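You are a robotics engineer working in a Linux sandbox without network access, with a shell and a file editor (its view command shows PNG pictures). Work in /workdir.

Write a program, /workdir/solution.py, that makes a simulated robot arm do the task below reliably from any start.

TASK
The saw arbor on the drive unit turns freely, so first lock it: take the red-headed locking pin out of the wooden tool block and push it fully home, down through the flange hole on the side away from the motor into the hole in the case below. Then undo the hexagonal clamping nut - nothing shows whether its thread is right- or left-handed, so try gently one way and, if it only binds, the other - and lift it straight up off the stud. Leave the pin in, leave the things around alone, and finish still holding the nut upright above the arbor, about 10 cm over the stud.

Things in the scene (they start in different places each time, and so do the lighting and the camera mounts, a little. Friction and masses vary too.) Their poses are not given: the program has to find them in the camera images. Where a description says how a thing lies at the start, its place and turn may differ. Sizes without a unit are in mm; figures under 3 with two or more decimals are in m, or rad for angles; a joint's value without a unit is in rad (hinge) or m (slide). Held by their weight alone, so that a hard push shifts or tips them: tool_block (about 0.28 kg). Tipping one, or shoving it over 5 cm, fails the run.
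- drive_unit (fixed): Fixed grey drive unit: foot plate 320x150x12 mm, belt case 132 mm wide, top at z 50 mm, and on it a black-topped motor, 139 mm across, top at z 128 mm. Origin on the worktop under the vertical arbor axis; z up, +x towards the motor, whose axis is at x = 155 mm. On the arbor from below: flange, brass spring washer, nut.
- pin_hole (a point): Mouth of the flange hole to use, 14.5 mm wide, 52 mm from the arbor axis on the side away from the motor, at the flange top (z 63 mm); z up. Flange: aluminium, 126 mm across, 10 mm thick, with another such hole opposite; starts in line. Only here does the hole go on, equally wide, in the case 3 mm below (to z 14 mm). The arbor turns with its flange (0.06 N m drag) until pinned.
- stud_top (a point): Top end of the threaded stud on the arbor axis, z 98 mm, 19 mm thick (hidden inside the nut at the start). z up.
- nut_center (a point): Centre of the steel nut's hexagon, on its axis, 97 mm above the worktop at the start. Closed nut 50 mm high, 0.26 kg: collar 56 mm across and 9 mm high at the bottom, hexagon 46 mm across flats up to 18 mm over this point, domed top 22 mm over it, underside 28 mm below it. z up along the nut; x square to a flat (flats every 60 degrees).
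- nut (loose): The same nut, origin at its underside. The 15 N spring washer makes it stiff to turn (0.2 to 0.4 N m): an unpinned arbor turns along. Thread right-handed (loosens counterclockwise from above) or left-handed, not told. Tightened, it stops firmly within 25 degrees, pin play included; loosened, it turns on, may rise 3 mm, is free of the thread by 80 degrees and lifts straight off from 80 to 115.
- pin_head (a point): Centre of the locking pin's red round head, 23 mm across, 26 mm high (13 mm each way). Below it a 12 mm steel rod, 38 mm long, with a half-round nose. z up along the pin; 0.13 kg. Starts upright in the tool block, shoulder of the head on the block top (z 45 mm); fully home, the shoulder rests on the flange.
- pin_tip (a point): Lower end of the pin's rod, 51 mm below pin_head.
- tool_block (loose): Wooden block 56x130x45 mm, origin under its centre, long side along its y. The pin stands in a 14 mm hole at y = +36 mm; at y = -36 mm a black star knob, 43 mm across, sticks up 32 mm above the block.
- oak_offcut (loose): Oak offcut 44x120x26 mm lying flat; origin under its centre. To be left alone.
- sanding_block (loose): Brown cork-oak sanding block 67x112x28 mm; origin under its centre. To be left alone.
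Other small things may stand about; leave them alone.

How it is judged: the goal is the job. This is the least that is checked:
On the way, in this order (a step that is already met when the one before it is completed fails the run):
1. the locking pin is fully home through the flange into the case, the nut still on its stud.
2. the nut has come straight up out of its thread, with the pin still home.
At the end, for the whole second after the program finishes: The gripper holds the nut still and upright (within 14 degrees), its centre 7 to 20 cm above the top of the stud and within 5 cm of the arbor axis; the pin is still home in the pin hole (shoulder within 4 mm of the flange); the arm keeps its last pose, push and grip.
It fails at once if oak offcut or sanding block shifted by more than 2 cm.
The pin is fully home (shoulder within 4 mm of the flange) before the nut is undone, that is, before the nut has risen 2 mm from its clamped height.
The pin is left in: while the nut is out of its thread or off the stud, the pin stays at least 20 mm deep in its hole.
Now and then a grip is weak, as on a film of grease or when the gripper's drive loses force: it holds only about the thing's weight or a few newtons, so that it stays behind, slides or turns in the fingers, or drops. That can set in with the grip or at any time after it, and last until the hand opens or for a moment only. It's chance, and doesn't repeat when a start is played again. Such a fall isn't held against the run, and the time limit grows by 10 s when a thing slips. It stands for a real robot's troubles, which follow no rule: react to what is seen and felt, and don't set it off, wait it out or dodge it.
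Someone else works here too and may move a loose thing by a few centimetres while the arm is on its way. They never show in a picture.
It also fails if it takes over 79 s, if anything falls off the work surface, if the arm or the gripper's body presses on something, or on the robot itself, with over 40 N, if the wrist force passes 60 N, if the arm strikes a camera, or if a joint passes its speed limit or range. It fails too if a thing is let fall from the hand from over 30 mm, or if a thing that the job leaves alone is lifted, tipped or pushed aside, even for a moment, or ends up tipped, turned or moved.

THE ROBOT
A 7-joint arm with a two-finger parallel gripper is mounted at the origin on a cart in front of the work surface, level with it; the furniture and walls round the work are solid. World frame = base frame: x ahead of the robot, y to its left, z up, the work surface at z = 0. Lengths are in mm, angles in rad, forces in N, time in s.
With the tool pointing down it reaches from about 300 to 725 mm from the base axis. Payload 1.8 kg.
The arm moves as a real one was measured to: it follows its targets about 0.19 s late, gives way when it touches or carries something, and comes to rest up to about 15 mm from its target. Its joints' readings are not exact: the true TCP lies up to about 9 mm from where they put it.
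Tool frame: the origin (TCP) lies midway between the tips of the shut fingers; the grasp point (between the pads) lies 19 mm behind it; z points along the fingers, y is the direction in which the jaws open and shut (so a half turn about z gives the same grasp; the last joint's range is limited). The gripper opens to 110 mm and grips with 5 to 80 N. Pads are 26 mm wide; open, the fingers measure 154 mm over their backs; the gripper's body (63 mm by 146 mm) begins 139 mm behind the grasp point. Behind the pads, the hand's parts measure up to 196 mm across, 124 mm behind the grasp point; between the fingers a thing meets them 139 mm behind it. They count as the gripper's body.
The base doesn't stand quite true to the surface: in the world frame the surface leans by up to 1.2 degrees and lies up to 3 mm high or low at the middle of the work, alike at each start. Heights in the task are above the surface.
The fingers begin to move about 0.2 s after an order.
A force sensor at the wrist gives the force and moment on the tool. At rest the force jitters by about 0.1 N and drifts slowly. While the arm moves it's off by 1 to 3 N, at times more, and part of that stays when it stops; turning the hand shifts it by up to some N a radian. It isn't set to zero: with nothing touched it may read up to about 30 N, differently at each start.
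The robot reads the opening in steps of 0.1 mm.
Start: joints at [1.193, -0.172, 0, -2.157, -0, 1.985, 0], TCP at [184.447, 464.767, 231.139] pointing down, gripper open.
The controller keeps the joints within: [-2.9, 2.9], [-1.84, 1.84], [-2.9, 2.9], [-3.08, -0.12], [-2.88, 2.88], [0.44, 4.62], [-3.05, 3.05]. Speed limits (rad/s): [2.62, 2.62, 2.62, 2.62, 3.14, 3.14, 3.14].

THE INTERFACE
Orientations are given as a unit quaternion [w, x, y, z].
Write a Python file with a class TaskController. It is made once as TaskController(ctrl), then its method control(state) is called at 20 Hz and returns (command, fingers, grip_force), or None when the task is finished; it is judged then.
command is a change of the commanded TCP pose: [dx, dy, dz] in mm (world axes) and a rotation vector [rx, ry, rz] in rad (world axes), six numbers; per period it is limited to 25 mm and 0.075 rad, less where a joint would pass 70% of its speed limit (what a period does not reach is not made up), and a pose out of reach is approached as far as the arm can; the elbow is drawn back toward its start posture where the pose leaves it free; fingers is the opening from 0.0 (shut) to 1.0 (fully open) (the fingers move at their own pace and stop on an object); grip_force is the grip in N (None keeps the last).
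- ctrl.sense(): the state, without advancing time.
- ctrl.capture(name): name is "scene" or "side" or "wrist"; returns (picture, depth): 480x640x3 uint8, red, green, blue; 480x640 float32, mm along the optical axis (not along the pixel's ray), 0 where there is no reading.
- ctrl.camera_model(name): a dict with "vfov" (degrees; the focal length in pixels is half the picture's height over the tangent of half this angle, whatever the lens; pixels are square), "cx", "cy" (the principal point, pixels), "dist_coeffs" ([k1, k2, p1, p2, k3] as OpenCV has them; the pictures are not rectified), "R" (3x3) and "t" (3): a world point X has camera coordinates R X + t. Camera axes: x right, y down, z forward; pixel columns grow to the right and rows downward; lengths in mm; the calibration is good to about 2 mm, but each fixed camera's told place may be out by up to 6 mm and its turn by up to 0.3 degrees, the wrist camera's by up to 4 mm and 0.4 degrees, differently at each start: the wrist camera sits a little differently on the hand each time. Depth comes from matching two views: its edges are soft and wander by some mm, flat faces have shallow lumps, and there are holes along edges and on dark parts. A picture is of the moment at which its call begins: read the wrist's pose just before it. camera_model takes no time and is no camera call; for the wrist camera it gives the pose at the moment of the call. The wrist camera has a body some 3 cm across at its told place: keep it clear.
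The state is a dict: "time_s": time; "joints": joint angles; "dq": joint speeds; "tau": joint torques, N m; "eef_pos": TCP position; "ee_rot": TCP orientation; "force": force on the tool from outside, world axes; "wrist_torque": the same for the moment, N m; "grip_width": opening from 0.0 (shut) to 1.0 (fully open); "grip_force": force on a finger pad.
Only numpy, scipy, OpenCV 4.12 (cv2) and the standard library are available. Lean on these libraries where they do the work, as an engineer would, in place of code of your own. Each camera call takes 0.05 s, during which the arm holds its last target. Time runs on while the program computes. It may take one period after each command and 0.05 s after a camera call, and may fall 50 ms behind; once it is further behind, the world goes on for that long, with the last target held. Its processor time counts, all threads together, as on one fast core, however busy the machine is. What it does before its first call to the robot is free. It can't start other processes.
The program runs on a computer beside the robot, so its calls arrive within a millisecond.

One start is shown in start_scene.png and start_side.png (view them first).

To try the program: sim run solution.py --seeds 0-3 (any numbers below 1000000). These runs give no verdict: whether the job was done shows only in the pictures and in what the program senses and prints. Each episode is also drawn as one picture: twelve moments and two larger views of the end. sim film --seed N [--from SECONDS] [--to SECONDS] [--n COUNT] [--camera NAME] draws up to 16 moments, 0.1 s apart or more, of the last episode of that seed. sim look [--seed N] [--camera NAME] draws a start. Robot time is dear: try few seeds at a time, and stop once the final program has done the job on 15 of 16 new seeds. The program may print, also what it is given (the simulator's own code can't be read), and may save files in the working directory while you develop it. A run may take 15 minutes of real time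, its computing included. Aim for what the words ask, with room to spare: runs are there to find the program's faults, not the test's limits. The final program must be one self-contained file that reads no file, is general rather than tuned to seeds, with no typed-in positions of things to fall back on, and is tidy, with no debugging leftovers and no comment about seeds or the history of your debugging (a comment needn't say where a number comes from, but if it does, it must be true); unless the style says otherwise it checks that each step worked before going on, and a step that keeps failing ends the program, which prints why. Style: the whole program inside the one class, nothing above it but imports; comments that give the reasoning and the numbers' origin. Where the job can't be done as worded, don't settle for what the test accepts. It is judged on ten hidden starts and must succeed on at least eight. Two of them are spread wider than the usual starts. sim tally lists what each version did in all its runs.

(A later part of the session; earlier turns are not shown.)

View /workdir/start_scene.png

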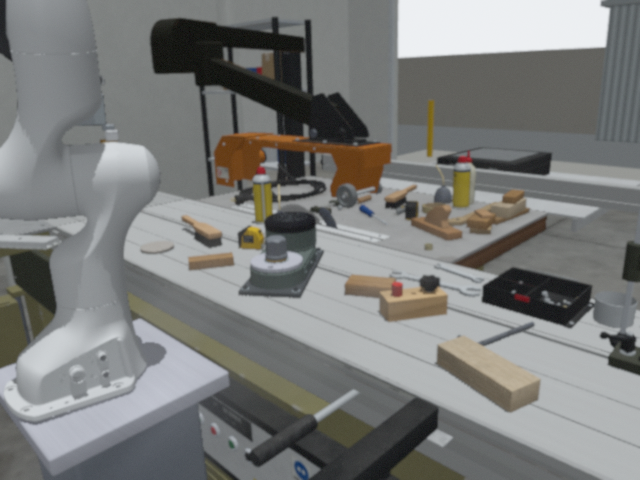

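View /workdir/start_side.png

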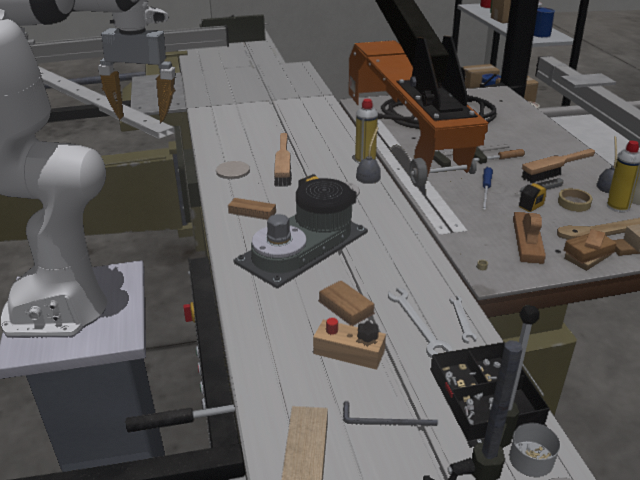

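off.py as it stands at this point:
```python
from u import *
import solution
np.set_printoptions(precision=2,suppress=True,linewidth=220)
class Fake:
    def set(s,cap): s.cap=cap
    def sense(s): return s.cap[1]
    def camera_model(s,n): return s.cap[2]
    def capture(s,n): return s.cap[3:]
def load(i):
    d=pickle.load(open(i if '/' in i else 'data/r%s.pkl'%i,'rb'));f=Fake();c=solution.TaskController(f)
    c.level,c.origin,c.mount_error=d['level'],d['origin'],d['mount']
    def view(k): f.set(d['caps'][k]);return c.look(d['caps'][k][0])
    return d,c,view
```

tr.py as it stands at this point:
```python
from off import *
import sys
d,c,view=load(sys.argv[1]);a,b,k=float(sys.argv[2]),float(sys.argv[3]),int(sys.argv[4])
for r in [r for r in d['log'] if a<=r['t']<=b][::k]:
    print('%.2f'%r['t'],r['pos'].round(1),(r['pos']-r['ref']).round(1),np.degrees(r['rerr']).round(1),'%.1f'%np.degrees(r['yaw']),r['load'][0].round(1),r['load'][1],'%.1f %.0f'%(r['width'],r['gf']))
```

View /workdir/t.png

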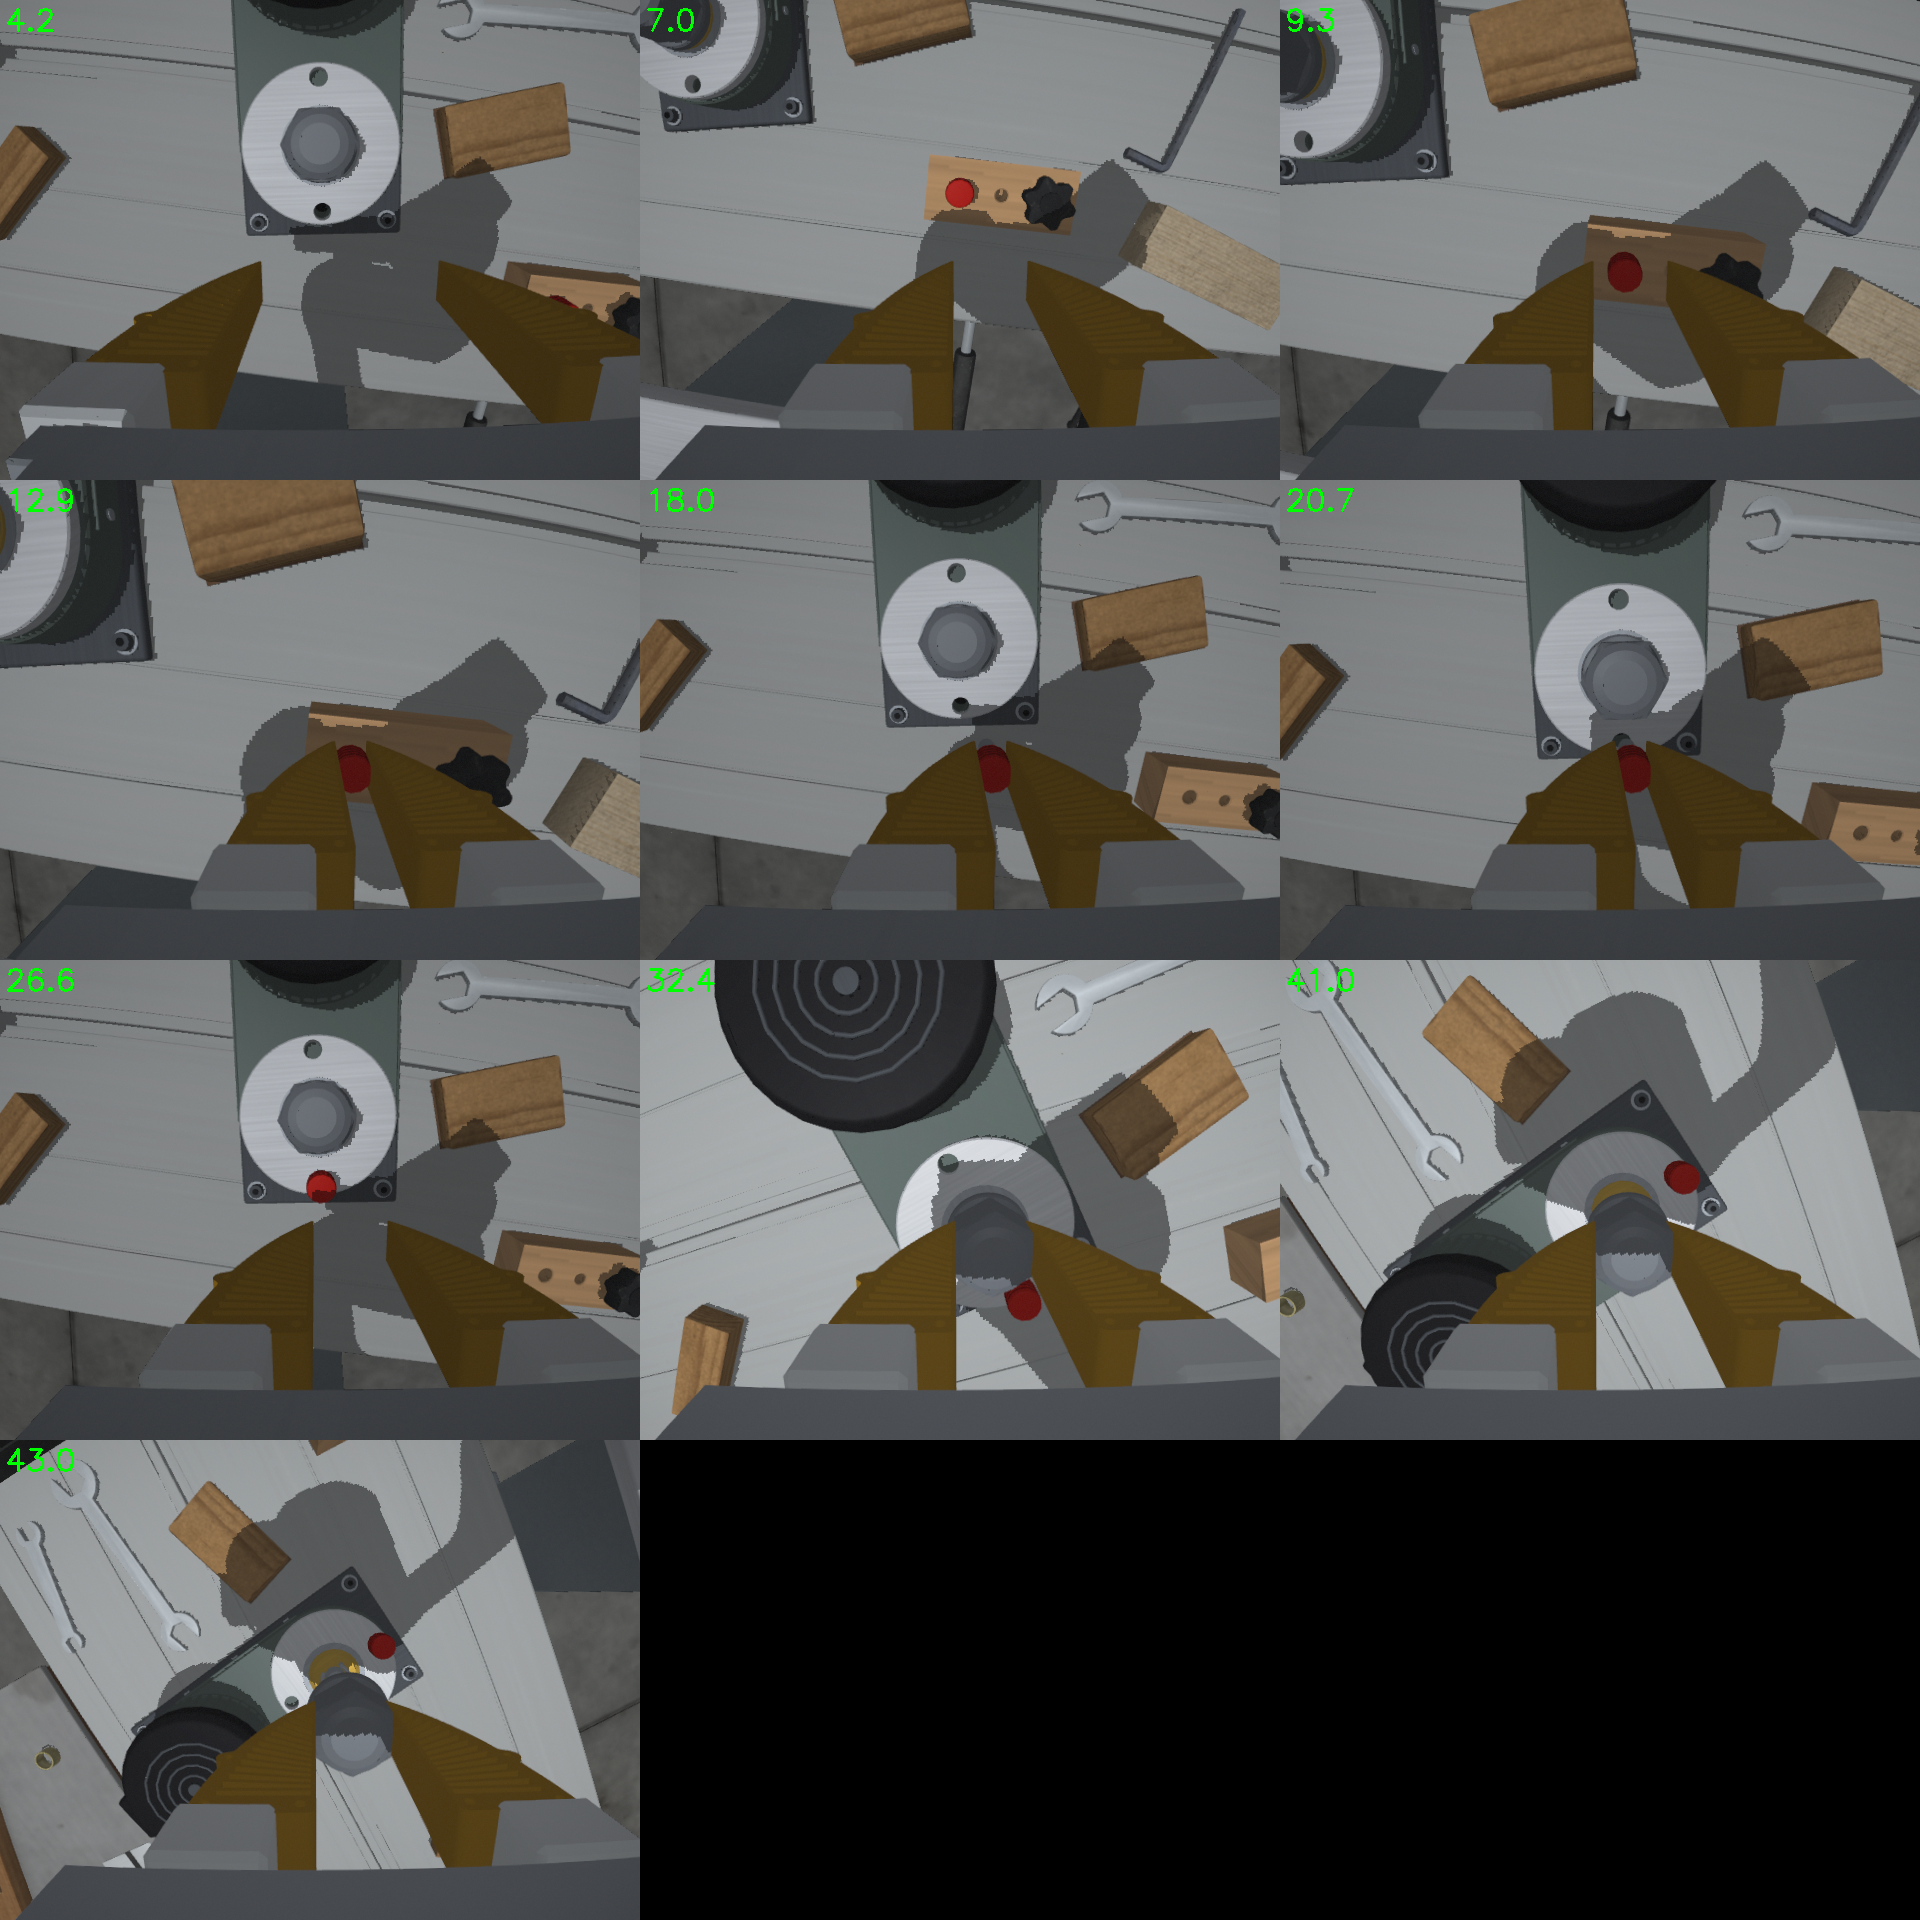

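```bash
cd /workdir; cat > a7.py <<'E'
from off import *
import sys
ims=[]
for rid in sys.argv[1:]:
  d,c,view=load(rid)
  for k,cap in enumerate(d['caps']):
    if cap[0]!='wrist' or cap[1]['time_s']<1: continue
    v=view(k);p=v.points[::3,::3].reshape(-1,3).astype(float);p=p[(abs(p[:,2]-3)<14)&(np.linalg.norm(p[:,:2]-v.eye[:2],axis=1)<260)]
    A=np.c_[p[:,:2]-v.eye[:2],np.ones(len(p))];kk=np.ones(len(p),bool)
    for tol in (8,4,2,2): pl=np.linalg.lstsq(A[kk],p[kk,2],rcond=None)[0];kk=abs(A@pl-p[:,2])<tol
    s='%.1f'%cap[1]['time_s'],v.pos,np.degrees(pl[:2]),pl[2].round(1)
    bl=c.red_blobs(v,150)
    if bl:
        h=c.measure_head(v,bl[0].centre,10)
        if h is not None:
            q=c.near(v,h,17);q=q[abs(q[:,2]-h[2])<2.5];s+=(h,q.mean(0)-h)
            g=h+np.stack(np.meshgrid(np.arange(20,-20,-.1),np.arange(20,-20,-.1),[0],indexing='ij'),-1)[:,:,0]
            im=np.dstack([c.sample(v,v.rgb[...,i].astype(float),g) for i in(2,1,0)]).astype(np.uint8).copy();cv2.circle(im,(200,200),115,(0,255,0),1);ims.append(im)
    print(*s)
  for k in (0,):
    v=view(k);p=v.points[240:].reshape(-1,3);p=v.rot.inv().apply(p[np.isfinite(p[:,0])]-v.pos);x,y,z=p.T
    for sg in(-1,1):
        m=(z>-110)&(z<-15)&(abs(x)<6)&(abs(sg*y-55)<3);print('pad',np.polyfit(z[m],y[m],1)*[57.3,1])
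        m=(z>-110)&(z<-40)&(abs(x-12)<4)&(abs(sg*y-63)<4);print('front',np.polyfit(z[m],x[m],1)*[57.3,1])
ims+=[ims[0]*0]*(-len(ims)%5)
cv2.imwrite('t.png',np.vstack([np.hstack(ims[i:i+5]) for i in range(0,len(ims),5)]))
E
python3 a7.py 33107 40993; python3 tr.py 40993 17 24 4
```

View /workdir/t.png

```text
4.2 [486.8  -44.04 149.15] [ 0.68 -0.86] 6.5
7.0 [ 408.02 -275.8   151.37] [ 0.05 -1.03] 5.8 [ 453.2  -250.72   76.82] [ 0.05 -0.28 -0.08]
9.3 [ 455.85 -251.03   91.04] [ 0.17 -0.92] 6.2 [ 454.93 -248.78   77.38] [ 0.04 -0.12 -0.08]
12.9 [ 456.04 -248.52   56.46] [ 0.2  -0.86] 6.2 [ 455.8  -248.09   77.37] [ 0.82 -1.58 -0.04]
18.0 [498.4  -44.39 149.38] [ 0.65 -0.93] 6.5 [497.89 -43.85 170.34] [ 1.16 -1.76 -0.03]
20.7 [519.12 -24.05 120.01] [ 0.72 -0.82] 6.8 [518.49 -23.4  140.94] [ 1.09 -1.68 -0.03]
26.6 [495.91 -45.75 151.01] [ 0.64 -0.92] 6.5 [516.39 -24.96  95.25] [ 0.36  0.03 -0.06]
32.4 [568.89 -14.16  99.46] [ 0.99 -0.75] 8.1 [517.53 -23.63  95.12] [ 1.06  0.02 -0.13]
41.0 [569.9  -13.38 143.57] [ 1.3 -1.3] 8.2 [517.24 -22.66  94.79] [-0.1  -0.13 -0.07]
43.0 [568.19 -14.04 212.03] [ 1.3 -1.4] 8.4 [518.   -24.96  94.92] [ 0.1  -0.03 -0.09]
pad [ -0.59 -55.49]
front [-0.9  11.05]
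pad [-0.35 54.76]
front [-1.06 10.98]
4.2 [575.52  32.79 148.86] [ 0.6 -0.9] 7.1 [ 501.51 -109.17   79.29] [ 0.34  0.49 -0.08]
6.9 [ 472.81 -159.76  150.65] [ 0.2  -1.08] 5.8 [ 498.15 -112.12   76.56] [-0.65 -0.02 -0.02]
8.9 [ 497.84 -111.09   90.75] [ 0.34 -0.91] 5.8 [ 499.39 -109.07   77.06] [-0.33 -0.03 -0.06]
12.4 [ 500.55 -108.78   56.32] [ 0.36 -0.82] 5.6 [ 500.19 -108.35   76.97] [ 0.91 -0.85 -0.06]
17.1 [580.48  32.62 149.99] [ 0.67 -0.92] 7.3 [580.14  33.12 170.61] [ 0.95 -0.57 -0.02]
19.8 [589.12  56.55 121.29] [ 0.71 -0.83] 7.3 [588.73  56.96 141.85] [ 1.2  -0.6  -0.01]
25.6 [579.69  31.5  150.56] [ 0.65 -0.92] 7.2 [588.08  56.68  95.89] [-0.16  0.07 -0.03]
29.4 [626.62  92.11  98.66] [ 0.8  -0.67] 8.3 [588.96  58.75  96.  ] [ 0.88  0.65 -0.07]
38.1 [627.95  94.28 140.02] [ 1.1  -0.72] 9.6 [587.94  59.08  96.31] [ 0.34  0.04 -0.06]
40.1 [626.67  93.95 211.61] [ 1.12 -0.81] 10.2 [588.86  57.09  96.92] [ 0.05 -0.32 -0.11]
pad [ -0.22 -54.95]
front [-0.92 11.01]
pad [-0.29 54.47]
front [-1.08 10.92]
17.00 [580.4  32.6 150.2] [-0.5  0.7  0.2] [-0.2  0.  -0.1] 39.9 [-0.1  0.1 -0.9] [ 0.06 -0.02 -0.01] 19.6 40
17.25 [580.6  30.6 150. ] [ -3.2 -11.2  -0.2] [-0.3 -0.  -0. ] 40.0 [-0.  -0.2 -1.3] [-0.01 -0.02 -0.  ] 19.6 40
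17.45 [580.7  34.6 150. ] [ -7.3 -22.4  -0.4] [-0.3 -0.1  0.4] 40.4 [-0.  -0.9 -0.7] [-0.1  -0.02 -0.01] 19.6 40
17.65 [580.7  51.6 150.9] [-7.3 -5.3  5.7] [-0.3 -0.2  1.1] 41.1 [-0.5  0.1 -1.3] [0.12 0.02 0.01] 19.6 40
17.85 [582.6  58.8 150.1] [-5.5  1.9 16.2] [-0.2 -0.3  0.5] 40.5 [ 0.2  0.5 -0.2] [ 0.11  0.   -0.  ] 19.6 40
18.05 [585.8  56.1 138.5] [-2.2 -0.8 15. ] [-0.2 -0.2  0.1] 40.1 [ 0.2 -0.  -0.8] [-0.   -0.02 -0.  ] 19.6 40
18.25 [588.9  54.7 123.4] [ 0.8 -2.2  3. ] [-0.1  0.1 -0. ] 40.0 [ 0.4 -0.3 -1. ] [ 0.02 -0.04 -0.  ] 19.6 40
18.45 [589.7  56.5 116.5] [ 1.6 -0.4 -3.9] [-0.1  0.2  0.1] 40.1 [-0.3 -0.  -1.6] [ 0.02 -0.03  0.  ] 19.6 40
18.65 [590.2  57.6 117.1] [ 2.2  0.6 -3.3] [-0.1  0.1  0.2] 40.2 [-0.   0.  -1.3] [ 0.05 -0.03 -0.  ] 19.6 40
18.85 [591.3  56.  119.7] [ 3.2 -0.9 -0.7] [-0.1 -0.2  0.1] 40.1 [ 0.3 -0.1 -0.9] [ 0.01 -0.01  0.  ] 19.6 40
19.05 [591.9  56.3 121.6] [ 3.8 -0.6  1.2] [-0.  -0.3 -0.1] 39.9 [ 0.1 -0.2 -1.2] [ 0.   -0.02 -0.01] 19.6 40
19.25 [590.2  57.8 120.2] [ 2.2  0.9 -0.2] [ 0.  -0.2  0. ] 40.0 [ 0.3 -0.3 -0.7] [ 0.03 -0.01  0.01] 19.6 40
19.45 [588.6  57.1 119.1] [ 0.5  0.2 -1.3] [-0.   0.  -0.1] 39.9 [ 0.1 -0.6 -1.2] [ 0.   -0.01 -0.  ] 19.6 40
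19.65 [589.   56.2 120.7] [ 1.  -0.7  0.3] [-0.  -0.1 -0.2] 39.8 [-0.1 -0.3 -1.1] [ 0.   -0.02 -0.01] 19.6 40
19.90 [588.6  57.4 121. ] [0.5 0.5 1. ] [-0.  -0.1 -0.1] 39.9 [ 0.   0.3 -0.3] [ 0.02  0.01 -0.01] 19.6 40
20.10 [587.6  57.3 120.1] [-0.4  0.4  1.7] [-0.  -0.  -0.1] 39.9 [ 0.   0.4 -0.4] [0.02 0.01 0.01] 19.6 40
20.30 [587.1  56.2 119.6] [-0.9 -0.7  3.8] [-0.   0.  -0.2] 39.8 [ 0.1  0.2 -0.4] [ 0.   -0.01  0.  ] 19.6 40
20.50 [585.5  56.6 118.2] [-2.6 -0.3  5.7] [-0.1  0.2 -0.2] 39.8 [ 0.3  0.3 -0.1] [ 0.01 -0.02  0.  ] 19.6 40
20.70 [583.8  57.1 115.5] [-4.3  0.2  7.2] [-0.1  0.3 -0.1] 39.9 [0.2 0.3 0.5] [ 0.03  0.01 -0.  ] 19.6 40
20.90 [586.8  57.2 111.1] [-1.3  0.2  7.3] [ 0.  -0.1 -0.2] 39.8 [ 0.6 -0.1  0.5] [ 0.16 -0.22 -0.01] 19.6 40
21.10 [588.2  58.7 104.8] [0.2 1.7 5.9] [ 0.1 -0.1 -0.2] 39.8 [0.9 0.9 0.2] [ 0.25 -0.26 -0.01] 19.6 40
21.30 [588.4  58.6  98.1] [0.4 1.7 4.2] [ 0.1  0.1 -0.2] 39.8 [0.7 1.9 0.4] [ 0.59 -0.19 -0.01] 19.6 40
21.50 [588.4  58.7  94.1] [0.4 1.8 5. ] [ 0.1  0.  -0.1] 39.9 [0.3 2.  0.6] [ 0.62 -0.18 -0.02] 19.6 40
21.70 [588.3  58.8  90.4] [0.3 1.9 5.9] [ 0.1 -0.1 -0. ] 40.0 [0.7 2.3 1. ] [ 0.79 -0.22 -0.01] 19.6 40
21.90 [588.5  58.8  85.2] [0.5 1.8 4.8] [ 0.1 -0.1 -0. ] 40.0 [0.7 2.6 1. ] [ 0.88 -0.32 -0.02] 19.6 40
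22.10 [588.6  58.8  80.2] [0.6 1.9 3.2] [ 0.1 -0.   0. ] 40.0 [1.2 3.5 0.9] [ 1.1  -0.31 -0.02] 19.6 40
22.30 [588.6  58.9  77. ] [0.6 1.9 2.7] [ 0.1 -0.   0. ] 40.0 [1.2 3.8 1.2] [ 1.26 -0.32 -0.03] 19.6 40
22.50 [588.7  58.9  75.3] [0.6 2.  2.5] [ 0.1 -0.1  0. ] 40.0 [0.3 4.  2.9] [ 1.32 -0.07 -0.02] 19.6 40
22.70 [588.6  58.9  75.2] [0.6 1.9 2.8] [ 0.1 -0.1  0. ] 40.0 [0.4 4.6 4. ] [ 1.6  -0.1  -0.03] 19.6 40
22.90 [588.6  58.8  75.2] [0.6 1.9 2.7] [ 0.1 -0.1  0. ] 40.0 [0.3 5.3 5.8] [ 1.78  0.04 -0.04] 19.6 40
23.10 [588.6  58.8  75.1] [0.6 1.8 2.2] [ 0.1 -0.1  0. ] 40.0 [-0.   5.7  6.8] [ 1.94  0.11 -0.03] 19.6 40
23.30 [585.3  51.9  70.2] [-2.8 -5.  -2.7] [-0.1  0.4 -0.2] 39.8 [-0.5  2.2  4.8] [0.79 0.06 0.04] 43.8 2
23.50 [587.3  50.6  70.1] [-0.8 -6.3 -6.1] [-0.1  0.  -0.1] 39.9 [-0.7  0.8  5.1] [0.11 0.18 0.01] 46.0 2
23.70 [587.6  51.   70.8] [ -0.5  -5.9 -26.5] [-0.1 -0.1 -0. ] 40.0 [-0.5  0.5  2. ] [ 0.01  0.21 -0.01] 46.0 1
23.90 [591.   51.9  79.1] [  3.   -5.  -46.5] [-0.1 -0.6  0. ] 40.0 [0.  0.2 0.2] [0.04 0.01 0.  ] 46.0 0
```

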